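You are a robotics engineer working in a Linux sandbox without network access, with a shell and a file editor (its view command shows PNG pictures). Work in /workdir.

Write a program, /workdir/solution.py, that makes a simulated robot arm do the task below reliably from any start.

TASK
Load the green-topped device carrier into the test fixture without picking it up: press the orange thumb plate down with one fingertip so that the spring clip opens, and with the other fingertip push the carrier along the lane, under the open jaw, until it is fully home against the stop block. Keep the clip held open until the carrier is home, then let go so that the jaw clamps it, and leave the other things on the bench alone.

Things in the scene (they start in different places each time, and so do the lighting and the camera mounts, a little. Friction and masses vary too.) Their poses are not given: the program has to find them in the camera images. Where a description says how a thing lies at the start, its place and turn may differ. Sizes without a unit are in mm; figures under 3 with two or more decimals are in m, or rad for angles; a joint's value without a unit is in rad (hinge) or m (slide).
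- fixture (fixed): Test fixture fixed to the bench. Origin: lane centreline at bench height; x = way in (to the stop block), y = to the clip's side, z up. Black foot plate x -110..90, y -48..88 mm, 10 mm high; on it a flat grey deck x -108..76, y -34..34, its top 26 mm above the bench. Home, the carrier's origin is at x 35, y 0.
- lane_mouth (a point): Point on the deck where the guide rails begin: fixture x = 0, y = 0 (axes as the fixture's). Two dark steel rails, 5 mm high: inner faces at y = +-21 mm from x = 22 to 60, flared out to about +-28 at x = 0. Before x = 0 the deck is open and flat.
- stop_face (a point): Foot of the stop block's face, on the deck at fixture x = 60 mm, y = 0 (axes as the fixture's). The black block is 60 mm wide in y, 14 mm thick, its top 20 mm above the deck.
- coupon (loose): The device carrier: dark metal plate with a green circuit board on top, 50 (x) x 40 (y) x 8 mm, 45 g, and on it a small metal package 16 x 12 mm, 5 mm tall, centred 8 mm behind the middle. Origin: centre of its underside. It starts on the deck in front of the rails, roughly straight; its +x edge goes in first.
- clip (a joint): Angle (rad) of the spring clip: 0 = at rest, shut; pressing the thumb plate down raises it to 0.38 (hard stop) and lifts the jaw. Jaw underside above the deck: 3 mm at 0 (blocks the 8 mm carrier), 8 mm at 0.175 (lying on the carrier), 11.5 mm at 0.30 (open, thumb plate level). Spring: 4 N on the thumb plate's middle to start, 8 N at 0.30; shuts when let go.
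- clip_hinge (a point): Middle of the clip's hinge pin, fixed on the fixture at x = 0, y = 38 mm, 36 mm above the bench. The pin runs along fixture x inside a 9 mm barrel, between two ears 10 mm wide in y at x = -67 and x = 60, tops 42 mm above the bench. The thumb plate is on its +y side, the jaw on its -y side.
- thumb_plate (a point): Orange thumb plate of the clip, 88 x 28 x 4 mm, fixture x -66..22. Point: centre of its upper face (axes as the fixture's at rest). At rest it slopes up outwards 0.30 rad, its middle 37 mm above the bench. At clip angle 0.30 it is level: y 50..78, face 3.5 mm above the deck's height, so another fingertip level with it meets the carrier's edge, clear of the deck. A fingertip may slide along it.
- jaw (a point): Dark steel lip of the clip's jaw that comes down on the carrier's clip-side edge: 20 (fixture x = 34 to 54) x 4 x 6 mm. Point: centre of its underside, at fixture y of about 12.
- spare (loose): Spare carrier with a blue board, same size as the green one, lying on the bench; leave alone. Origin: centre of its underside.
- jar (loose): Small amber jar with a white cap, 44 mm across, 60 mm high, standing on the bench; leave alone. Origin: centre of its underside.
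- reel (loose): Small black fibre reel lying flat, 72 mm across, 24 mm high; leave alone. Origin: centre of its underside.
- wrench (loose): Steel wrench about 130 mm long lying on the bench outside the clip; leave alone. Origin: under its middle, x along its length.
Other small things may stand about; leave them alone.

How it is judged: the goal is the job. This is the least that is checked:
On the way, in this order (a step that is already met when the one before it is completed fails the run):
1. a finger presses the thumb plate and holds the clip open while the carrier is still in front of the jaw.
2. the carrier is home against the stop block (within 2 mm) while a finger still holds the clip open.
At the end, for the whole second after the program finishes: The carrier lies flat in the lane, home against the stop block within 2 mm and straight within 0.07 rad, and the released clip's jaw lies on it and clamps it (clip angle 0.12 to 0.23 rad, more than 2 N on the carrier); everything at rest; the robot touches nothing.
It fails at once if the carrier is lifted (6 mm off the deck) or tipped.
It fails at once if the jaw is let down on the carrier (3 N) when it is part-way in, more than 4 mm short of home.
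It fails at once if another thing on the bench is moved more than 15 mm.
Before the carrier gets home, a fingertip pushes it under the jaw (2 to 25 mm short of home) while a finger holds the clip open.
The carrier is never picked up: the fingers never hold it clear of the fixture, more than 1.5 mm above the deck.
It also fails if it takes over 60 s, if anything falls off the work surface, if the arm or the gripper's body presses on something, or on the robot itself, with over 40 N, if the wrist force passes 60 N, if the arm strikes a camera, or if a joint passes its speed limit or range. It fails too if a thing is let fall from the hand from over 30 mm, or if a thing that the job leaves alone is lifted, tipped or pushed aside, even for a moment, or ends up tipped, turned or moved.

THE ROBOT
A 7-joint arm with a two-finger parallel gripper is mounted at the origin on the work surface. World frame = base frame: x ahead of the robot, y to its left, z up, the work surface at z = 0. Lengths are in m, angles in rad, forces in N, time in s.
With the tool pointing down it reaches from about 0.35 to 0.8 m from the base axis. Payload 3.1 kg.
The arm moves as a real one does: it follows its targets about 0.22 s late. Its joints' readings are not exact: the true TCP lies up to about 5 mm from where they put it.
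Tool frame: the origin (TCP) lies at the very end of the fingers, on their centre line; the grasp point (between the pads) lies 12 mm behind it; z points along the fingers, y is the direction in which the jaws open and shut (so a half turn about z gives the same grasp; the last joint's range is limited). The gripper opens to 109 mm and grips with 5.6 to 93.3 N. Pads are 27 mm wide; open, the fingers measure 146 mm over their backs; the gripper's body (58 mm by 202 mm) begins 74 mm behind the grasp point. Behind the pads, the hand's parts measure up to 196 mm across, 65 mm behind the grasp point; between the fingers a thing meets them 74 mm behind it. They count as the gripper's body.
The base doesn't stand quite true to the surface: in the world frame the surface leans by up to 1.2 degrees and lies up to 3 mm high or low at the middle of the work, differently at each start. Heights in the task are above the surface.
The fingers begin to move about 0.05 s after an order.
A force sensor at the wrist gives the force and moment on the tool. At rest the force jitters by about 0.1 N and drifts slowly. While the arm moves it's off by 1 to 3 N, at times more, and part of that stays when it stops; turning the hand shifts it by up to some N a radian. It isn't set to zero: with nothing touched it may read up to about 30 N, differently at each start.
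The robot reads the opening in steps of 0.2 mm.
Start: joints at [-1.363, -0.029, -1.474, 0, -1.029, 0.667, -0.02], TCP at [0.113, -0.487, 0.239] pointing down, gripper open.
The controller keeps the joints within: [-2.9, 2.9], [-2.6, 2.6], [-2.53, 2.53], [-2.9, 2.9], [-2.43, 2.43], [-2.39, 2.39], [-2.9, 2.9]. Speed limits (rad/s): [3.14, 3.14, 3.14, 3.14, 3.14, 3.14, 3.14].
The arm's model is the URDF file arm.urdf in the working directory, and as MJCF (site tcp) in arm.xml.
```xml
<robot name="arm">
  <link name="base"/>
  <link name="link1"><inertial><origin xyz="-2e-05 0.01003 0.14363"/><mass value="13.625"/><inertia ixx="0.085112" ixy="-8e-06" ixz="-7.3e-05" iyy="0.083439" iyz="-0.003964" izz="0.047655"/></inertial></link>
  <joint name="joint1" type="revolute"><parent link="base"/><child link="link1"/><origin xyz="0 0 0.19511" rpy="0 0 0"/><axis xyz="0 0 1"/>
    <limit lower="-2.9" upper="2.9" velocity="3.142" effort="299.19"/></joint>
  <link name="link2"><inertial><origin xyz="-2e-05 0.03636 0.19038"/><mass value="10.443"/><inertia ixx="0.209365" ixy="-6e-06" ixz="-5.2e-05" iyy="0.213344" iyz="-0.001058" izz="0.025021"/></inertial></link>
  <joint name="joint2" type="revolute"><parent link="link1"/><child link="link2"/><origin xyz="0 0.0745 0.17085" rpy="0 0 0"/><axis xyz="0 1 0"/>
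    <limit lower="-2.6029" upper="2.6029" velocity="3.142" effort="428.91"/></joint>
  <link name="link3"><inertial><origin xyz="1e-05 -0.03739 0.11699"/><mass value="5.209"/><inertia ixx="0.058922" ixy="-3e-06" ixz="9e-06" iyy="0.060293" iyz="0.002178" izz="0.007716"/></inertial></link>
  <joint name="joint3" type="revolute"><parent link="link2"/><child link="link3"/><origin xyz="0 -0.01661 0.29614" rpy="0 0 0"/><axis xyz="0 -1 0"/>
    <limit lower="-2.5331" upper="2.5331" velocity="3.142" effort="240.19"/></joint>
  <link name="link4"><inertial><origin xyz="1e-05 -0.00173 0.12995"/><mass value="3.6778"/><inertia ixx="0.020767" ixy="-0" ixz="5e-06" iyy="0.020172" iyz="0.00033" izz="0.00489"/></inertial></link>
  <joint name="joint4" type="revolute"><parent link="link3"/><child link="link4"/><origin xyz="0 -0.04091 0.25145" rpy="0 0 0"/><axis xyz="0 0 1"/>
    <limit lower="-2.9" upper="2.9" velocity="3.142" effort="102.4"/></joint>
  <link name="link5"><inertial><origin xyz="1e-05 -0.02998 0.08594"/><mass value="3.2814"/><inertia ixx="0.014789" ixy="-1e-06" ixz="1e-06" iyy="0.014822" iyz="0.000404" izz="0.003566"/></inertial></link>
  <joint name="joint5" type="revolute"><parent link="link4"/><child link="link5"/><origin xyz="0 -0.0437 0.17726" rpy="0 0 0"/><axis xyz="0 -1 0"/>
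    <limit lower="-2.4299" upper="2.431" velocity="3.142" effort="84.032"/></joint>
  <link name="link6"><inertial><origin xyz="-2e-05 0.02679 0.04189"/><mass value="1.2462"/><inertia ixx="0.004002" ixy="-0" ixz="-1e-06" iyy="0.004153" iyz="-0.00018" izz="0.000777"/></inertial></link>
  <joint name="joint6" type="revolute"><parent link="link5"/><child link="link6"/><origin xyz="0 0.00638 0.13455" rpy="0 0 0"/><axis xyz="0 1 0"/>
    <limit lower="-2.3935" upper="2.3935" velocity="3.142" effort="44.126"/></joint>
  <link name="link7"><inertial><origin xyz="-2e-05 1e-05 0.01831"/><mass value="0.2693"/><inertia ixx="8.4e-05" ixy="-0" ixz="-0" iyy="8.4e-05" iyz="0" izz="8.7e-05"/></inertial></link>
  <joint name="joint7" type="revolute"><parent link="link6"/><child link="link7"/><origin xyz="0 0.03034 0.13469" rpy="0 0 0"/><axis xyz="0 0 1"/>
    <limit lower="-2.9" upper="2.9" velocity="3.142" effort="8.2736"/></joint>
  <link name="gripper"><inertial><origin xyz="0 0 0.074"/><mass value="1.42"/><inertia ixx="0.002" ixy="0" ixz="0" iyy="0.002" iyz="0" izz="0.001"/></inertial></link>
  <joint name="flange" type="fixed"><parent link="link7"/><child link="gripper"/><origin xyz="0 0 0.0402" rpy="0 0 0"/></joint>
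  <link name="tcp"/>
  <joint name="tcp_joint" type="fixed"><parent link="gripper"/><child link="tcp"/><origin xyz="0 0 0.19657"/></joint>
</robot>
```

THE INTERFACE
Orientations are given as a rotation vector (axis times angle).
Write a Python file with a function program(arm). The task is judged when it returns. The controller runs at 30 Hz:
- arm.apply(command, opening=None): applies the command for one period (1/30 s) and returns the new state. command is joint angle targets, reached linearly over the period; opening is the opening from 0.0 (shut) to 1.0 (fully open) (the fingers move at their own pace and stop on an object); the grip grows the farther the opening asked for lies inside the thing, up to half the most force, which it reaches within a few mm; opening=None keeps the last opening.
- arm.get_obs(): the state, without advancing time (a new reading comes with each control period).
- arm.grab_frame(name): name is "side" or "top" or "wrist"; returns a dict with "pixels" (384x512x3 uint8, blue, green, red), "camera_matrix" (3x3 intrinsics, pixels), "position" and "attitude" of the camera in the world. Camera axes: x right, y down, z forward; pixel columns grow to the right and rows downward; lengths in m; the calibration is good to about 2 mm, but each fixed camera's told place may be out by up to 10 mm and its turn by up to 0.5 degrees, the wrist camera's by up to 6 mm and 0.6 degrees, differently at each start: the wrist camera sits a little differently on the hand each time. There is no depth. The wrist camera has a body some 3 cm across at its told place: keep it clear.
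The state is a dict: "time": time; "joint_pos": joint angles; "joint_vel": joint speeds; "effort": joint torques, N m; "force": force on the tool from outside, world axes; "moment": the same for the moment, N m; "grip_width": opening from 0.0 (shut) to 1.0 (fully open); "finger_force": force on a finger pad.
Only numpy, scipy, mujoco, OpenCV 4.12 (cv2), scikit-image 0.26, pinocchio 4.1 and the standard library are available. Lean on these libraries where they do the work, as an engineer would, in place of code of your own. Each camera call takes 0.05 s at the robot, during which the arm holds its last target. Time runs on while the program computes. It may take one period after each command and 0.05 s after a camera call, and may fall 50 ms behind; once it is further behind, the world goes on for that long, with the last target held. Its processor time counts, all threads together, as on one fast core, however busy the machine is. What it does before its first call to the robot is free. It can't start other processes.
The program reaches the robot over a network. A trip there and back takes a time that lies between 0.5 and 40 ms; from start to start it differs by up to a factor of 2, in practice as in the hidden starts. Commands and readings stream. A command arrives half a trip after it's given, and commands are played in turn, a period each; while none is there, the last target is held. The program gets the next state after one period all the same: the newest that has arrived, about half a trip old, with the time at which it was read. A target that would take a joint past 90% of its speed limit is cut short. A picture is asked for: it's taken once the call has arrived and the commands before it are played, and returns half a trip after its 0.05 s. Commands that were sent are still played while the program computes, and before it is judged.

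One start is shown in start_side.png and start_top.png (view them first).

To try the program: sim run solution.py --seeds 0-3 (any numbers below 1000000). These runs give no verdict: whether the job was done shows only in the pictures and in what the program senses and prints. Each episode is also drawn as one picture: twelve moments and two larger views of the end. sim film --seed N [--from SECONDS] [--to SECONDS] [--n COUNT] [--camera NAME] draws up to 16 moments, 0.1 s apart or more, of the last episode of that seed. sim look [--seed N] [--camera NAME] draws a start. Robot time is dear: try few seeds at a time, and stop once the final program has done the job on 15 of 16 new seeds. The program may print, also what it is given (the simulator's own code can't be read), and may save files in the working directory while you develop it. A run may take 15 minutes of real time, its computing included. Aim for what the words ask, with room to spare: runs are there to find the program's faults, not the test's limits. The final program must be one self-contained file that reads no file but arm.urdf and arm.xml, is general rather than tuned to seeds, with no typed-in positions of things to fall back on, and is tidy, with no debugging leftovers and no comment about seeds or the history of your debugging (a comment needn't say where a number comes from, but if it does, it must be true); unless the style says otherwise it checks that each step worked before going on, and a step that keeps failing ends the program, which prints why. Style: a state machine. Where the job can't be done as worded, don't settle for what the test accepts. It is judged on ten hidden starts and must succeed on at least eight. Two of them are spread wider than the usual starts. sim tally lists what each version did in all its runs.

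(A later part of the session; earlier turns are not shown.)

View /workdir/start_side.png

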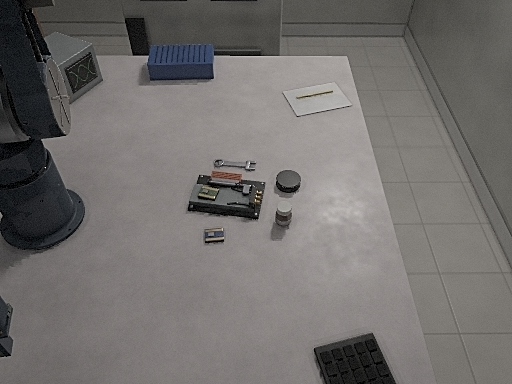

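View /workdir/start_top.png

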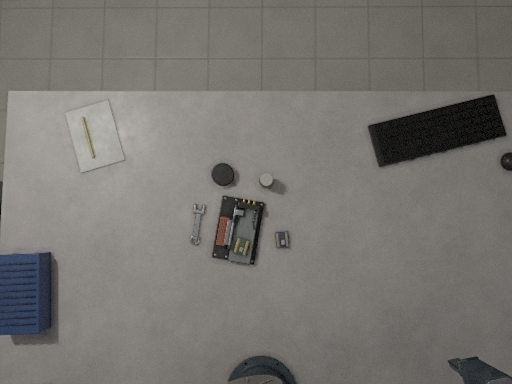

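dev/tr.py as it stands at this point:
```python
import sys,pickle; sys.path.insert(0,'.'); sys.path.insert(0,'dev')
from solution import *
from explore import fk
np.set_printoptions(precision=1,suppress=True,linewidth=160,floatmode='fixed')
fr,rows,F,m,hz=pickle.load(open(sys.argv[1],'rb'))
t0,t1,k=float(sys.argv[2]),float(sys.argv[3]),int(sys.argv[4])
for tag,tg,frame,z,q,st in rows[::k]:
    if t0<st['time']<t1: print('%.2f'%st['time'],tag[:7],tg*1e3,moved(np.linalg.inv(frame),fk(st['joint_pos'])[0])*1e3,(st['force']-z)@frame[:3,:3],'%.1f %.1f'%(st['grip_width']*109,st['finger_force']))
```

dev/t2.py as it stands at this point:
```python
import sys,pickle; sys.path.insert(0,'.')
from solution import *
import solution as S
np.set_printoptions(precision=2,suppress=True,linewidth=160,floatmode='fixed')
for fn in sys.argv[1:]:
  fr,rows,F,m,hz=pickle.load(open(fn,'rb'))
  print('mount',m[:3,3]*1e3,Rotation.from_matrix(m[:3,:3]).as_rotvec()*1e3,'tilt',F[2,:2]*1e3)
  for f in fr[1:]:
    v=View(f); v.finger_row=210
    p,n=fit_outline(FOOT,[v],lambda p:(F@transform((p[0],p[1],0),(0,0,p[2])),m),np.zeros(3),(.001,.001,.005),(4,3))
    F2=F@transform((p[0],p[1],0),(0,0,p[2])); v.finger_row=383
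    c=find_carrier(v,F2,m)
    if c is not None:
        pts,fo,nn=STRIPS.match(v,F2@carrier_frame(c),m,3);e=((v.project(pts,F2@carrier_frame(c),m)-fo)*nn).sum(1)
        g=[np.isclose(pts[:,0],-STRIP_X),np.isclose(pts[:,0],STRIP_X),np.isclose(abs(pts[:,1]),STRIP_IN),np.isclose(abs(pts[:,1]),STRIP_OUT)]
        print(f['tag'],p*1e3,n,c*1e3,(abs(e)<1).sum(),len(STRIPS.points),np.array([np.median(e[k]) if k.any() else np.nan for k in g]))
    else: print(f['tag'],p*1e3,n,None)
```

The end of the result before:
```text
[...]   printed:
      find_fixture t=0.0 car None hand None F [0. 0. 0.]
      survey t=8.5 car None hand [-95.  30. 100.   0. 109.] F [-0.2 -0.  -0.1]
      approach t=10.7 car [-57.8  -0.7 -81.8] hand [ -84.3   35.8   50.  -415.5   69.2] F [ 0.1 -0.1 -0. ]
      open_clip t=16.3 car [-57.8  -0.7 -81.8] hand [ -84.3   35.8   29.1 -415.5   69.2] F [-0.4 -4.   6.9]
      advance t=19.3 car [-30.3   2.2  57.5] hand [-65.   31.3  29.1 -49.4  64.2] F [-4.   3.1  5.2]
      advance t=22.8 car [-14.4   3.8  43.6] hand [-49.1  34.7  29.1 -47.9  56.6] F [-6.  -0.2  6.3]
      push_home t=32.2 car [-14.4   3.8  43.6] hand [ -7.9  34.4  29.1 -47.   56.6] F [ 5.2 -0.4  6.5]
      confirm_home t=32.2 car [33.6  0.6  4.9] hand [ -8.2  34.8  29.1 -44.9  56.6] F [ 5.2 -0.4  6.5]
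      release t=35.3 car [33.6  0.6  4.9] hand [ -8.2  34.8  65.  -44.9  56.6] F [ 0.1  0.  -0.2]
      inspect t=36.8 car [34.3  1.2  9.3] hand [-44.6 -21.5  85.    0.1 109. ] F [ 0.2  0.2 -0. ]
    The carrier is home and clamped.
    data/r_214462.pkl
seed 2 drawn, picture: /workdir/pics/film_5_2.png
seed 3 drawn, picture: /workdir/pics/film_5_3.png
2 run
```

```bash
cd /workdir; python dev/tr.py data/r_214461.pkl 15.5 33.5 5;  python dev/tr.py data/r_214462.pkl 16 26 5; python dev/t2.py data/r_21446?.pkl; python - <<'E'
import pickle,cv2,numpy as np
rows=[]
for n in ('data/r_214461.pkl','data/r_214462.pkl'):
    fr=pickle.load(open(n,'rb'))[0][6:10]
    rows.append(np.hstack([cv2.resize(f['pixels'][60:270,150:350],None,fx=2.3,fy=2.3,interpolation=cv2.INTER_CUBIC) for f in fr]))
cv2.imwrite('pics/z.png',np.vstack(rows))
E
```

View /workdir/pics/z.png

```text
15.59 open_cl [ -77.6   34.9   33.4 -211.7   61.3] [-77.4  34.5  33.1] [-0.4 -1.6  6.7] 61.3 3.3
15.76 open_cl [ -77.6   34.9   33.4 -211.7   61.3] [-77.4  34.5  33.3] [-0.3 -1.9  6.7] 61.3 3.3
15.93 advance [ -76.5   34.4   33.4 -172.9   60.8] [-77.4  34.6  33.3] [ 0.1 -2.6  6.7] 61.3 3.3
16.09 advance [ -76.1   34.2   33.4 -161.7   60.7] [-76.5  34.5  34.2] [ 0.2 -3.3  6.3] 61.1 3.1
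16.26 advance [ -75.2   34.0   33.4 -152.8   60.8] [-75.6  34.7  34.4] [ 1.3 -4.0  5.9] 60.6 3.1
16.43 advance [ -73.8   33.7   33.4 -137.9   61.0] [-75.1  34.5  34.0] [ 1.5 -3.6  6.4] 60.6 3.2
16.59 advance [ -72.0   33.2   33.4 -119.2   61.2] [-74.6  34.2  33.5] [ 0.6 -3.0  7.0] 60.9 3.6
16.76 advance [-70.1  32.8  33.4 -99.1  61.5] [-73.9  33.8  33.2] [-0.7 -2.7  7.0] 61.1 3.6
16.93 advance [-68.2  32.4  33.4 -79.6  61.7] [-73.1  33.4  32.9] [-2.3 -1.7  7.2] 61.3 3.6
17.09 advance [-66.6  32.0  33.4 -62.9  61.9] [-72.1  32.9  32.5] [-4.1 -0.5  7.1] 61.5 3.6
17.26 advance [-65.5  31.7  33.4 -51.3  62.0] [-71.0  32.6  32.3] [-5.9  0.4  6.9] 61.8 3.5
17.43 advance [-65.1  31.6  33.4 -47.0  62.1] [-67.8  32.5  32.7] [-5.1  0.7  5.7] 62.0 3.2
17.59 advance [-65.1  31.6  33.4 -47.0  62.1] [-66.0  32.4  33.1] [-4.4  0.9  5.6] 62.0 3.1
17.76 advance [-65.1  31.6  33.4 -47.0  62.1] [-65.6  32.4  33.2] [-4.8  1.2  5.6] 62.0 3.1
17.93 advance [-65.1  31.6  33.4 -47.0  62.1] [-65.4  32.3  33.2] [-4.8  1.9  5.5] 62.0 3.0
18.18 advance [-65.6  32.4  33.4 -49.6  60.9] [-64.9  32.3  33.3] [-4.1  2.1  5.7] 62.0 2.9
18.34 advance [-66.9  33.7  33.4 -48.6  58.1] [-64.7  32.3  33.3] [-3.8  2.6  5.4] 62.0 3.0
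18.51 advance [-68.3  35.1  33.4 -47.6  55.3] [-64.2  32.8  33.5] [-3.0  3.1  4.8] 60.2 2.9
18.68 advance [-69.0  35.8  33.4 -47.0  53.6] [-64.1  34.3  34.0] [-0.8  2.2  5.2] 57.2 2.8
18.84 advance [-68.9  35.9  33.4 -47.0  53.6] [-64.1  35.6  34.5] [1.8 2.2 4.9] 54.7 2.7
19.01 advance [-68.3  35.8  33.4 -47.0  53.7] [-64.1  36.1  34.6] [3.5 1.7 5.1] 53.6 2.6
19.18 advance [-67.2  35.7  33.4 -47.0  53.9] [-64.5  36.0  34.6] [4.1 1.2 5.3] 53.6 2.6
19.34 advance [-65.9  35.6  33.4 -47.0  54.1] [-65.8  35.6  34.1] [ 4.5 -0.0  5.8] 53.8 2.9
19.51 advance [-64.3  35.5  33.4 -47.0  54.3] [-65.8  35.5  33.7] [ 4.5 -0.7  6.1] 53.8 3.1
19.68 advance [-62.4  35.4  33.4 -47.0  54.6] [-65.7  35.3  33.4] [ 3.8 -1.8  6.6] 54.1 3.3
19.84 advance [-60.5  35.2  33.4 -47.0  54.9] [-65.7  35.0  32.9] [ 1.7 -0.9  6.8] 54.3 3.4
20.01 advance [-58.5  35.1  33.4 -47.0  55.2] [-65.6  34.8  32.3] [-1.4 -0.4  6.8] 54.7 3.5
20.18 advance [-56.6  34.9  33.4 -47.0  55.5] [-65.4  34.6  32.0] [-5.4 -0.1  8.4] 55.0 4.3
20.34 advance [-54.7  34.8  33.4 -47.0  55.7] [-63.5  34.7  32.0] [-6.7  0.1  7.9] 55.2 4.2
20.51 advance [-53.0  34.7  33.4 -47.0  56.0] [-57.8  34.9  32.6] [-5.4  0.7  6.0] 55.6 3.4
20.68 advance [-51.5  34.6  33.4 -47.0  56.2] [-54.3  34.9  32.9] [-5.2  0.7  6.0] 55.9 3.3
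20.84 advance [-50.3  34.5  33.4 -47.0  56.4] [-51.8  34.9  33.1] [-5.2  0.2  5.8] 56.1 3.3
21.01 advance [-49.5  34.4  33.4 -47.0  56.5] [-50.4  34.8  33.2] [-5.0  0.6  6.0] 56.3 3.3
21.18 advance [-49.2  34.4  33.4 -47.0  56.6] [-49.7  34.7  33.2] [-5.3  0.6  6.0] 56.3 3.3
21.34 advance [-49.2  34.4  33.4 -47.0  56.6] [-49.5  34.7  33.2] [-5.6  0.6  6.0] 56.6 3.3
21.51 advance [-49.2  34.4  33.4 -47.0  56.6] [-49.1  34.7  33.3] [-5.4  0.5  5.7] 56.6 3.2
21.68 advance [-49.2  34.4  33.4 -47.0  56.6] [-49.1  34.7  33.3] [-5.3  0.7  5.8] 56.6 3.2
21.93 push_ho [-48.5  34.2  33.4 -47.8  56.6] [-49.4  34.9  33.3] [-5.3  1.3  5.5] 56.6 3.2
22.09 push_ho [-47.3  33.7  33.4 -47.8  56.6] [-48.5  34.7  33.5] [-4.4  1.1  5.5] 56.6 3.1
22.26 push_ho [-46.1  33.1  33.4 -47.8  56.6] [-47.3  34.3  33.5] [-4.6  1.7  5.5] 56.6 3.1
22.43 push_ho [-44.9  32.6  33.4 -47.8  56.6] [-46.2  33.7  33.5] [-4.6  2.0  5.8] 56.6 3.2
22.59 push_ho [-43.7  32.0  33.4 -47.8  56.6] [-45.1  33.2  33.5] [-4.7  2.5  6.3] 56.6 3.4
22.76 push_ho [-42.5  31.5  33.4 -47.8  56.6] [-44.0  32.5  33.5] [-4.9  2.6  6.6] 56.6 3.5
22.93 push_ho [-41.3  30.9  33.4 -47.8  56.6] [-43.0  31.8  33.4] [-5.1  2.9  6.7] 56.6 3.6
23.09 push_ho [-40.1  30.4  33.4 -47.8  56.6] [-41.9  31.2  33.4] [-5.2  3.0  7.1] 56.6 3.7
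23.26 push_ho [-38.9  29.9  33.4 -47.8  56.6] [-40.8  30.6  33.3] [-5.7  2.8  7.2] 56.6 3.8
23.43 push_ho [-37.6  29.6  33.4 -47.8  56.6] [-39.7  30.0  33.3] [-5.9  2.7  7.4] 56.6 3.9
23.59 push_ho [-36.3  29.8  33.4 -47.8  56.6] [-38.5  29.5  33.3] [-5.8  2.5  7.9] 56.6 4.1
23.76 push_ho [-35.0  30.0  33.4 -47.7  56.6] [-37.6  29.2  33.2] [-6.9  1.6  8.2] 56.6 4.2
23.93 push_ho [-33.7  30.2  33.4 -47.7  56.6] [-36.9  29.1  33.1] [-8.1  0.4  9.1] 56.6 4.8
24.09 push_ho [-32.4  30.4  33.4 -47.7  56.6] [-36.6  29.1  33.0] [-10.1   0.1  10.6] 56.6 5.7
24.26 push_ho [-31.1  30.6  33.4 -47.6  56.6] [-32.2  29.7  33.5] [-6.0  0.0  7.1] 56.6 3.8
24.43 push_ho [-29.7  30.8  33.4 -47.6  56.6] [-30.4  29.9  33.4] [-6.5 -0.5  7.9] 56.6 4.0
24.59 push_ho [-28.4  31.0  33.4 -47.6  56.6] [-29.3  30.0  33.4] [-6.2 -0.4  7.9] 56.6 4.0
24.76 push_ho [-27.1  31.3  33.4 -47.5  56.6] [-28.4  30.1  33.3] [-6.4 -0.5  7.8] 56.6 4.0
24.93 push_ho [-25.8  31.5  33.4 -47.5  56.6] [-27.3  30.3  33.3] [-6.3 -0.4  7.9] 56.6 4.0
25.09 push_ho [-24.5  31.7  33.4 -47.5  56.6] [-26.0  30.6  33.3] [-6.2 -1.3  7.9] 56.6 4.0
25.26 push_ho [-23.2  31.9  33.4 -47.4  56.6] [-24.7  30.9  33.3] [-5.9 -1.3  7.7] 56.6 4.0
25.43 push_ho [-21.9  32.1  33.4 -47.4  56.6] [-23.5  31.3  33.3] [-6.1 -1.7  7.7] 56.6 4.0
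25.59 push_ho [-20.6  32.3  33.4 -47.3  56.6] [-22.2  31.8  33.3] [-6.1 -1.7  7.8] 56.6 4.0
25.76 push_ho [-19.2  32.5  33.4 -47.3  56.6] [-21.0  32.2  33.3] [-5.7 -1.5  7.7] 56.6 3.9
25.93 push_ho [-17.9  32.7  33.4 -47.3  56.6] [-19.7  32.5  33.3] [-5.7 -1.1  7.6] 56.6 3.9
26.09 push_ho [-16.6  32.9  33.4 -47.2  56.6] [-18.6  32.7  33.2] [-6.1 -1.3  7.7] 56.6 3.9
26.26 push_ho [-15.3  33.1  33.4 -47.2  56.6] [-17.2  33.0  33.2] [-6.1 -1.0  7.2] 56.6 3.9
26.43 push_ho [-14.0  33.3  33.4 -47.2  56.6] [-15.9  33.2  33.2] [-6.2 -0.9  7.1] 56.6 3.8
26.59 push_ho [-12.7  33.5  33.4 -47.1  56.6] [-14.6  33.3  33.2] [-6.1 -1.0  7.0] 56.6 3.8
26.76 push_ho [-11.4  33.7  33.4 -47.1  56.6] [-13.2  33.5  33.2] [-5.7 -1.0  6.7] 56.6 3.7
26.93 push_ho [-10.0  33.9  33.4 -47.0  56.6] [-11.5  33.8  33.3] [-5.8 -0.9  6.4] 56.6 3.5
27.09 push_ho [ -8.7  34.1  33.4 -47.0  56.6] [-10.6  33.9  33.3] [-5.9 -1.1  6.4] 56.6 3.6
27.26 push_ho [ -7.4  34.3  33.4 -47.0  56.6] [-9.0 34.2 33.3] [-5.7 -0.6  6.4] 56.6 3.5
27.43 push_ho [ -6.6  34.4  33.4 -47.0  56.6] [-8.0 34.3 33.3] [-5.9 -1.0  6.4] 56.6 3.6
27.59 push_ho [ -6.0  34.4  33.4 -47.0  56.6] [-6.7 34.5 33.3] [-5.5 -1.0  6.3] 56.6 3.5
27.76 push_ho [ -5.3  34.4  33.4 -47.0  56.6] [-6.1 34.6 33.3] [-5.5 -0.7  6.4] 56.6 3.5
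27.93 push_ho [ -4.6  34.4  33.4 -47.0  56.6] [-5.4 34.7 33.3] [-5.4 -0.8  6.1] 56.6 3.4
28.09 push_ho [ -3.9  34.4  33.4 -47.0  56.6] [-5.3 34.7 33.3] [-6.2 -0.8  6.8] 56.6 3.7
28.26 push_ho [ -3.3  34.4  33.4 -47.0  56.6] [-4.1 34.9 33.3] [-5.2 -0.8  6.1] 56.6 3.4
28.43 push_ho [ -2.6  34.4  33.4 -47.0  56.6] [-3.5 35.0 33.3] [-5.5 -0.7  6.5] 56.6 3.5
28.59 push_ho [ -1.9  34.4  33.4 -47.0  56.6] [-3.3 35.0 33.3] [-5.9 -1.0  6.7] 56.6 3.7
28.76 push_ho [ -1.3  34.4  33.4 -47.0  56.6] [-2.1 35.1 33.3] [-5.4 -0.7  6.2] 56.6 3.4
28.93 push_ho [ -0.6  34.4  33.4 -47.0  56.6] [-1.5 35.2 33.3] [-5.6  0.4  6.2] 56.6 3.4
29.09 push_ho [  0.1  34.4  33.4 -47.0  56.6] [-0.8 35.1 33.3] [-5.9  1.0  6.1] 56.6 3.6
29.26 push_ho [  0.8  34.4  33.4 -47.0  56.6] [-0.8 35.1 33.3] [-6.9  1.9  7.2] 56.6 3.9
29.43 push_ho [  1.4  34.4  33.4 -47.0  56.6] [-0.8 35.1 33.3] [-7.8  2.5  8.0] 56.6 4.6
29.59 push_ho [  2.1  34.4  33.4 -47.0  56.6] [-0.7 35.0 33.2] [-9.5  3.1  9.5] 56.6 5.4
29.76 push_ho [ -4.3  34.4  33.4 -47.0  56.6] [-0.7 34.9 33.0] [-9.3  3.9  9.6] 56.6 5.7
29.93 push_ho [ -4.9  34.4  33.4 -47.0  56.6] [-0.7 34.9 33.0] [-6.1  4.4  4.9] 56.6 4.7
30.09 push_ho [ -5.6  34.4  33.4 -47.0  56.6] [-0.7 34.6 33.7] [-3.7  4.7  4.5] 56.6 4.4
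30.26 push_ho [ -6.3  34.4  33.4 -47.0  56.6] [-0.9 34.1 34.3] [-1.2  4.3  4.4] 56.6 3.8
30.43 push_ho [ -6.9  34.4  33.4 -47.0  56.6] [-1.3 33.3 35.6] [0.6 3.5 4.5] 56.6 2.8
30.59 push_ho [ -7.6  34.4  33.4 -47.0  56.6] [-1.8 32.9 36.4] [3.1 1.9 4.8] 56.6 2.4
30.76 push_ho [ -7.6  34.4  33.4 -47.0  56.6] [-3.9 32.3 35.4] [ 4.5 -0.1  5.5] 56.6 2.8
30.93 push_ho [ -7.6  34.4  33.4 -47.0  56.6] [-5.4 32.4 34.8] [ 4.5 -1.2  6.1] 56.6 3.1
31.09 push_ho [ -7.6  34.4  33.4 -47.0  56.6] [-6.5 32.8 34.5] [ 4.2 -2.3  6.3] 56.6 3.2
31.34 release [ -7.0  34.6  34.7 -45.0  56.6] [-6.7 33.5 34.4] [ 3.8 -2.7  6.5] 56.6 3.3
31.51 release [ -7.0  34.6  36.0 -45.0  56.6] [-6.7 33.5 34.4] [ 3.7 -2.6  6.7] 56.6 3.3
31.68 release [ -7.0  34.6  37.4 -45.0  56.6] [-6.7 33.6 34.8] [ 3.2 -1.8  6.3] 56.6 3.0
31.84 release [ -7.0  34.6  38.7 -45.0  56.6] [-6.7 33.7 35.9] [ 2.6 -0.8  4.9] 56.6 2.6
32.01 release [ -7.0  34.6  40.0 -45.0  56.6] [-6.7 33.9 37.2] [2.8 0.1 4.4] 56.6 2.3
32.17 release [ -7.0  34.6  41.4 -45.0  56.6] [-6.8 34.0 39.0] [2.7 0.7 3.8] 56.6 2.0
32.34 release [ -7.0  34.6  42.7 -45.0  56.6] [-8.1 33.8 40.2] [1.4 0.3 2.5] 56.6 1.1
32.51 release [ -7.0  34.6  44.0 -45.0  56.6] [-10.0  33.9  40.5] [-0.5 -0.1 -0.4] 56.6 0.0
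32.67 release [ -7.0  34.6  45.4 -45.0  56.6] [-8.2 34.3 42.7] [ 0.1  0.2 -0.2] 56.6 0.0
32.84 release [ -7.0  34.6  46.7 -45.0  56.6] [-7.5 34.5 44.6] [-0.4  0.4 -0.2] 56.6 0.0
33.01 release [ -7.0  34.6  48.0 -45.0  56.6] [-7.3 34.6 45.9] [ 0.2 -0.2 -0.3] 56.6 0.0
33.17 release [ -7.0  34.6  49.4 -45.0  56.6] [-7.1 34.6 47.3] [-0.1 -0.1 -0.2] 56.6 0.0
33.34 release [ -7.0  34.6  55.2 -45.0  56.6] [-7.1 34.6 48.7] [-0.0  0.1 -0.3] 56.6 0.0
16.08 open_cl [ -84.3   35.8   29.1 -415.5   69.2] [-84.1  35.4  28.8] [-0.5 -3.4  6.8] 69.2 3.4
16.25 open_cl [ -84.3   35.8   29.1 -415.5   69.2] [-84.1  35.4  29.0] [-0.4 -4.1  6.9] 69.2 3.4
16.42 advance [ -83.4   35.4   29.1 -385.6   68.4] [-84.0  35.5  29.1] [-0.7 -4.5  7.0] 69.2 3.4
16.58 advance [ -82.9   35.3   29.1 -373.4   68.0] [-83.3  35.3  29.8] [-0.5 -4.8  6.4] 69.0 3.2
16.75 advance [ -82.4   35.1   29.1 -363.3   67.9] [-82.4  35.5  30.0] [ 0.6 -4.9  6.1] 68.1 3.2
16.92 advance [ -81.4   34.9   29.1 -345.4   67.7] [-81.9  35.3  29.7] [ 0.7 -5.0  6.6] 67.9 3.3
17.08 advance [ -80.1   34.5   29.1 -321.2   67.4] [-81.2  35.3  29.4] [ 0.9 -5.0  7.5] 67.9 3.7
17.25 advance [ -78.5   34.1   29.1 -292.2   67.1] [-80.4  35.1  29.3] [ 0.6 -5.0  7.1] 67.6 3.7
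17.42 advance [ -76.7   33.6   29.1 -259.6   66.7] [-79.3  34.8  29.0] [ 0.4 -4.3  7.2] 67.2 3.7
17.58 advance [ -74.8   33.1   29.1 -225.1   66.3] [-78.0  34.4  28.9] [-0.0 -3.3  7.0] 67.0 3.6
17.75 advance [ -72.9   32.6   29.1 -190.0   65.9] [-76.5  34.0  28.7] [-0.2 -2.8  7.1] 66.5 3.6
17.92 advance [ -71.0   32.1   29.1 -155.8   65.5] [-75.0  33.6  28.6] [-1.2 -1.6  6.8] 66.1 3.5
18.08 advance [ -69.3   31.7   29.1 -123.8   65.1] [-73.5  33.3  28.5] [-2.0 -0.9  6.8] 65.8 3.4
18.25 advance [-67.7  31.2  29.1 -95.6  64.8] [-71.9  32.9  28.4] [-2.5  0.1  6.4] 65.4 3.3
18.42 advance [-66.4  30.9  29.1 -72.6  64.5] [-70.5  32.6  28.3] [-4.0  1.1  6.3] 65.1 3.2
18.58 advance [-65.5  30.7  29.1 -56.2  64.4] [-69.2  32.3  28.3] [-4.6  1.8  5.8] 64.7 3.2
18.75 advance [-65.1  30.6  29.1 -47.8  64.3] [-67.6  31.9  28.4] [-4.9  2.2  5.2] 64.5 3.0
18.92 advance [-65.0  30.5  29.1 -47.0  64.2] [-65.7  31.3  28.8] [-4.2  2.4  5.6] 64.2 2.9
19.08 advance [-65.0  30.5  29.1 -47.0  64.2] [-65.2  31.0  28.9] [-4.3  2.9  5.2] 64.2 2.9
19.25 advance [-65.0  30.5  29.1 -47.0  64.2] [-65.0  30.9  29.0] [-3.9  3.1  5.2] 64.2 2.8
19.50 advance [-65.2  31.6  29.1 -49.2  63.6] [-64.8  31.5  29.0] [-3.9  3.2  5.3] 64.2 2.8
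19.67 advance [-66.2  32.9  29.1 -48.3  60.4] [-64.7  31.4  29.1] [-3.6  3.4  5.1] 64.2 2.9
19.83 advance [-67.4  34.3  29.1 -47.3  57.0] [-64.4  31.5  29.1] [-2.2  3.5  5.1] 62.7 2.8
20.00 advance [-67.8  34.7  29.1 -47.0  55.9] [-64.2  32.8  29.5] [-1.2  4.5  5.4] 59.3 2.7
20.17 advance [-67.4  34.7  29.1 -47.0  55.9] [-64.1  34.1  29.9] [0.7 4.2 5.0] 56.6 2.6
20.33 advance [-66.5  34.7  29.1 -47.0  55.9] [-64.1  34.4  29.9] [1.7 3.8 5.1] 55.9 2.7
20.50 advance [-65.3  34.7  29.1 -47.0  55.9] [-64.1  34.4  30.0] [2.3 3.8 5.1] 55.9 2.6
20.67 advance [-63.7  34.7  29.1 -47.0  56.0] [-64.1  34.3  29.7] [2.6 3.0 5.4] 55.9 2.8
20.83 advance [-62.0  34.6  29.1 -47.0  56.1] [-64.1  34.3  29.4] [2.3 2.5 6.0] 56.1 3.2
21.00 advance [-60.0  34.6  29.1 -47.0  56.1] [-64.0  34.2  29.0] [1.1 1.8 6.7] 56.1 3.4
21.17 advance [-58.1  34.6  29.1 -47.0  56.2] [-63.9  34.1  28.5] [-1.3  0.5  7.2] 56.1 3.6
21.33 advance [-56.1  34.5  29.1 -47.0  56.3] [-63.7  34.0  28.0] [-4.7 -0.8  7.5] 56.1 3.9
21.50 advance [-54.2  34.5  29.1 -47.0  56.4] [-62.6  34.1  27.7] [-6.7  0.1  7.8] 56.3 4.0
21.67 advance [-52.5  34.4  29.1 -47.0  56.4] [-57.6  34.3  28.2] [-5.5  1.2  6.4] 56.3 3.4
21.83 advance [-51.1  34.4  29.1 -47.0  56.5] [-53.8  34.2  28.7] [-5.5  0.6  6.4] 56.3 3.3
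22.00 advance [-50.0  34.4  29.1 -47.0  56.5] [-51.6  34.2  28.9] [-5.3  0.6  5.9] 56.6 3.3
22.17 advance [-49.3  34.4  29.1 -47.0  56.6] [-50.4  34.2  28.9] [-5.4  0.2  5.9] 56.6 3.3
22.33 advance [-49.2  34.4  29.1 -47.0  56.6] [-50.0  34.2  28.9] [-6.2  0.2  6.6] 56.6 3.5
22.50 advance [-49.2  34.4  29.1 -47.0  56.6] [-49.5  34.2  28.9] [-5.7  0.2  6.1] 56.6 3.4
22.67 advance [-49.2  34.4  29.1 -47.0  56.6] [-49.4  34.3  29.0] [-5.9 -0.1  6.4] 56.6 3.4
22.92 push_ho [-48.9  34.6  29.1 -47.9  56.6] [-49.3  34.6  29.0] [-6.0 -0.4  6.3] 56.6 3.4
23.08 push_ho [-47.7  34.0  29.1 -47.9  56.6] [-49.1  34.6  29.0] [-6.1 -0.1  6.1] 56.6 3.4
23.25 push_ho [-46.5  33.5  29.1 -47.9  56.6] [-47.6  34.7  29.1] [-5.5  0.5  5.8] 56.6 3.4
23.42 push_ho [-45.3  32.9  29.1 -47.9  56.6] [-46.9  34.6  29.0] [-5.9  0.4  6.4] 56.6 3.7
23.58 push_ho [-44.1  32.3  29.1 -47.9  56.6] [-46.6  34.4  28.9] [-7.0  2.0  7.5] 56.6 4.3
23.75 push_ho [-42.8  31.7  29.1 -47.9  56.6] [-43.9  33.4  29.0] [-4.9  2.1  5.8] 56.6 3.4
23.92 push_ho [-41.6  31.2  29.1 -47.9  56.6] [-42.2  32.6  29.1] [-4.8  2.9  6.0] 56.6 3.3
24.08 push_ho [-40.4  30.6  29.1 -47.9  56.6] [-41.2  32.0  29.1] [-4.3  3.3  5.9] 56.6 3.3
24.25 push_ho [-39.2  30.0  29.1 -47.9  56.6] [-40.4  31.4  29.1] [-4.6  3.4  5.9] 56.6 3.4
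24.42 push_ho [-37.9  29.9  29.1 -47.9  56.6] [-39.6  30.8  29.0] [-4.8  3.4  6.2] 56.6 3.5
24.58 push_ho [-36.6  30.1  29.1 -47.9  56.6] [-39.2  30.6  29.0] [-6.0  3.5  7.3] 56.6 3.9
24.75 push_ho [-35.3  30.3  29.1 -47.8  56.6] [-38.3  30.1  28.9] [-6.7  2.9  7.9] 56.6 4.2
24.92 push_ho [-34.0  30.5  29.1 -47.8  56.6] [-36.9  29.6  28.9] [-7.3  2.4  8.1] 56.6 4.5
25.08 push_ho [-32.7  30.7  29.1 -47.7  56.6] [-36.7  29.5  28.8] [-9.4  2.5  9.9] 56.6 5.5
25.25 push_ho [-31.4  30.9  29.1 -47.7  56.6] [-36.4  29.5  28.7] [-12.0   0.9  12.1] 56.6 6.7
25.42 push_ho [-30.1  31.1  29.1 -47.7  56.6] [-31.2  29.6  28.8] [-4.7  1.1  6.9] 56.6 3.9
25.58 push_ho [-28.7  31.3  29.1 -47.6  56.6] [-27.9  29.7  29.5] [-7.2 -0.8  7.9] 56.6 4.1
25.75 push_ho [-27.4  31.5  29.1 -47.6  56.6] [-27.2  29.9  29.4] [-6.7 -1.6  8.3] 56.6 4.2
25.92 push_ho [-26.1  31.6  29.1 -47.5  56.6] [-26.8  30.1  29.3] [-6.4 -2.1  8.6] 56.6 4.3
mount [-1.08 -2.73 -1.67] [ 5.20 -2.85  1.48] tilt [-6.31 13.01]
survey [ 0.06 -1.11 -1.27] [144] [ -42.54    1.56 -113.16] 71 80 [-0.25 -0.30 -0.15 -0.40]
survey [ 0.57 -1.02  0.90] [157] [ -42.79    1.53 -107.18] 72 80 [-0.15 -0.15  0.00 -0.40]
survey [ 0.60 -0.93  0.09] [141] [ -42.25    1.89 -107.01] 76 80 [-0.20 -0.25 -0.15 -0.30]
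survey [ 0.21 -1.01  0.73] [130] [ -42.45    1.67 -113.23] 71 80 [-0.25 -0.30 -0.40 -0.30]
approach [ 0.13 -0.99  0.43] [130] [ -42.44    1.69 -105.78] 76 80 [-0.10  0.00 -0.20 -0.40]
advance [ 0.00 -0.97  3.12] [85] [-31.14   3.90  39.83] 74 80 [-0.25 -0.15 -0.10 -0.40]
advance [ 0.71 -1.11  1.72] [98] [-15.17   4.34  26.86] 69 80 [-0.15 -0.05  0.00 -0.45]
confirm_home [ 0.11 -1.19 -0.01] [68] [33.43  0.11 32.36] 56 80 [-0.30 -0.40 -0.05 -0.20]
inspect [-0.03  0.08 -0.89] [111] [34.31  0.30 26.76] 64 80 [-0.30 -0.40 -0.30 -0.45]
mount [-0.07  0.87 -0.34] [ 4.64  2.92 -0.90] tilt [ 8.04 14.05]
survey [-0.33 -0.04 -1.95] [144] [-57.92  -0.75 -82.59] 79 80 [-0.15 -0.10  0.00  0.00]
survey [ 0.54 -0.13 -0.24] [141] [-58.23  -0.59 -85.86] 79 80 [-0.15 -0.10 -0.10  0.10]
survey [ 0.25 -0.25 -1.39] [141] [-57.89  -0.62 -84.30] 79 80 [0.20 0.15 0.10 0.10]
survey [ 0.04 -0.18 -0.56] [117] [-57.76  -0.71 -85.16] 78 80 [-0.05 -0.05  0.05  0.10]
approach [ 0.17 -0.16 -0.63] [119] [-57.88  -0.72 -82.83] 79 80 [0.10 0.10 0.00 0.10]
advance [ 0.00 -0.75  1.60] [75] [-30.21   2.15  57.11] 80 80 [-0.05 -0.00  0.20  0.15]
advance [ 0.00 -1.01  1.54] [75] [-14.28   3.75  44.06] 80 80 [ 0.05 -0.05  0.30  0.10]
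confirm_home [ 0.39 -1.43 -0.52] [76] [33.65  0.59  5.46] 60 80 [0.10 0.90 0.10 0.00]
inspect [-0.06  0.13 -1.22] [113] [34.40  1.10 11.05] 65 80 [ 0.20  0.30  0.00 -0.10]
```

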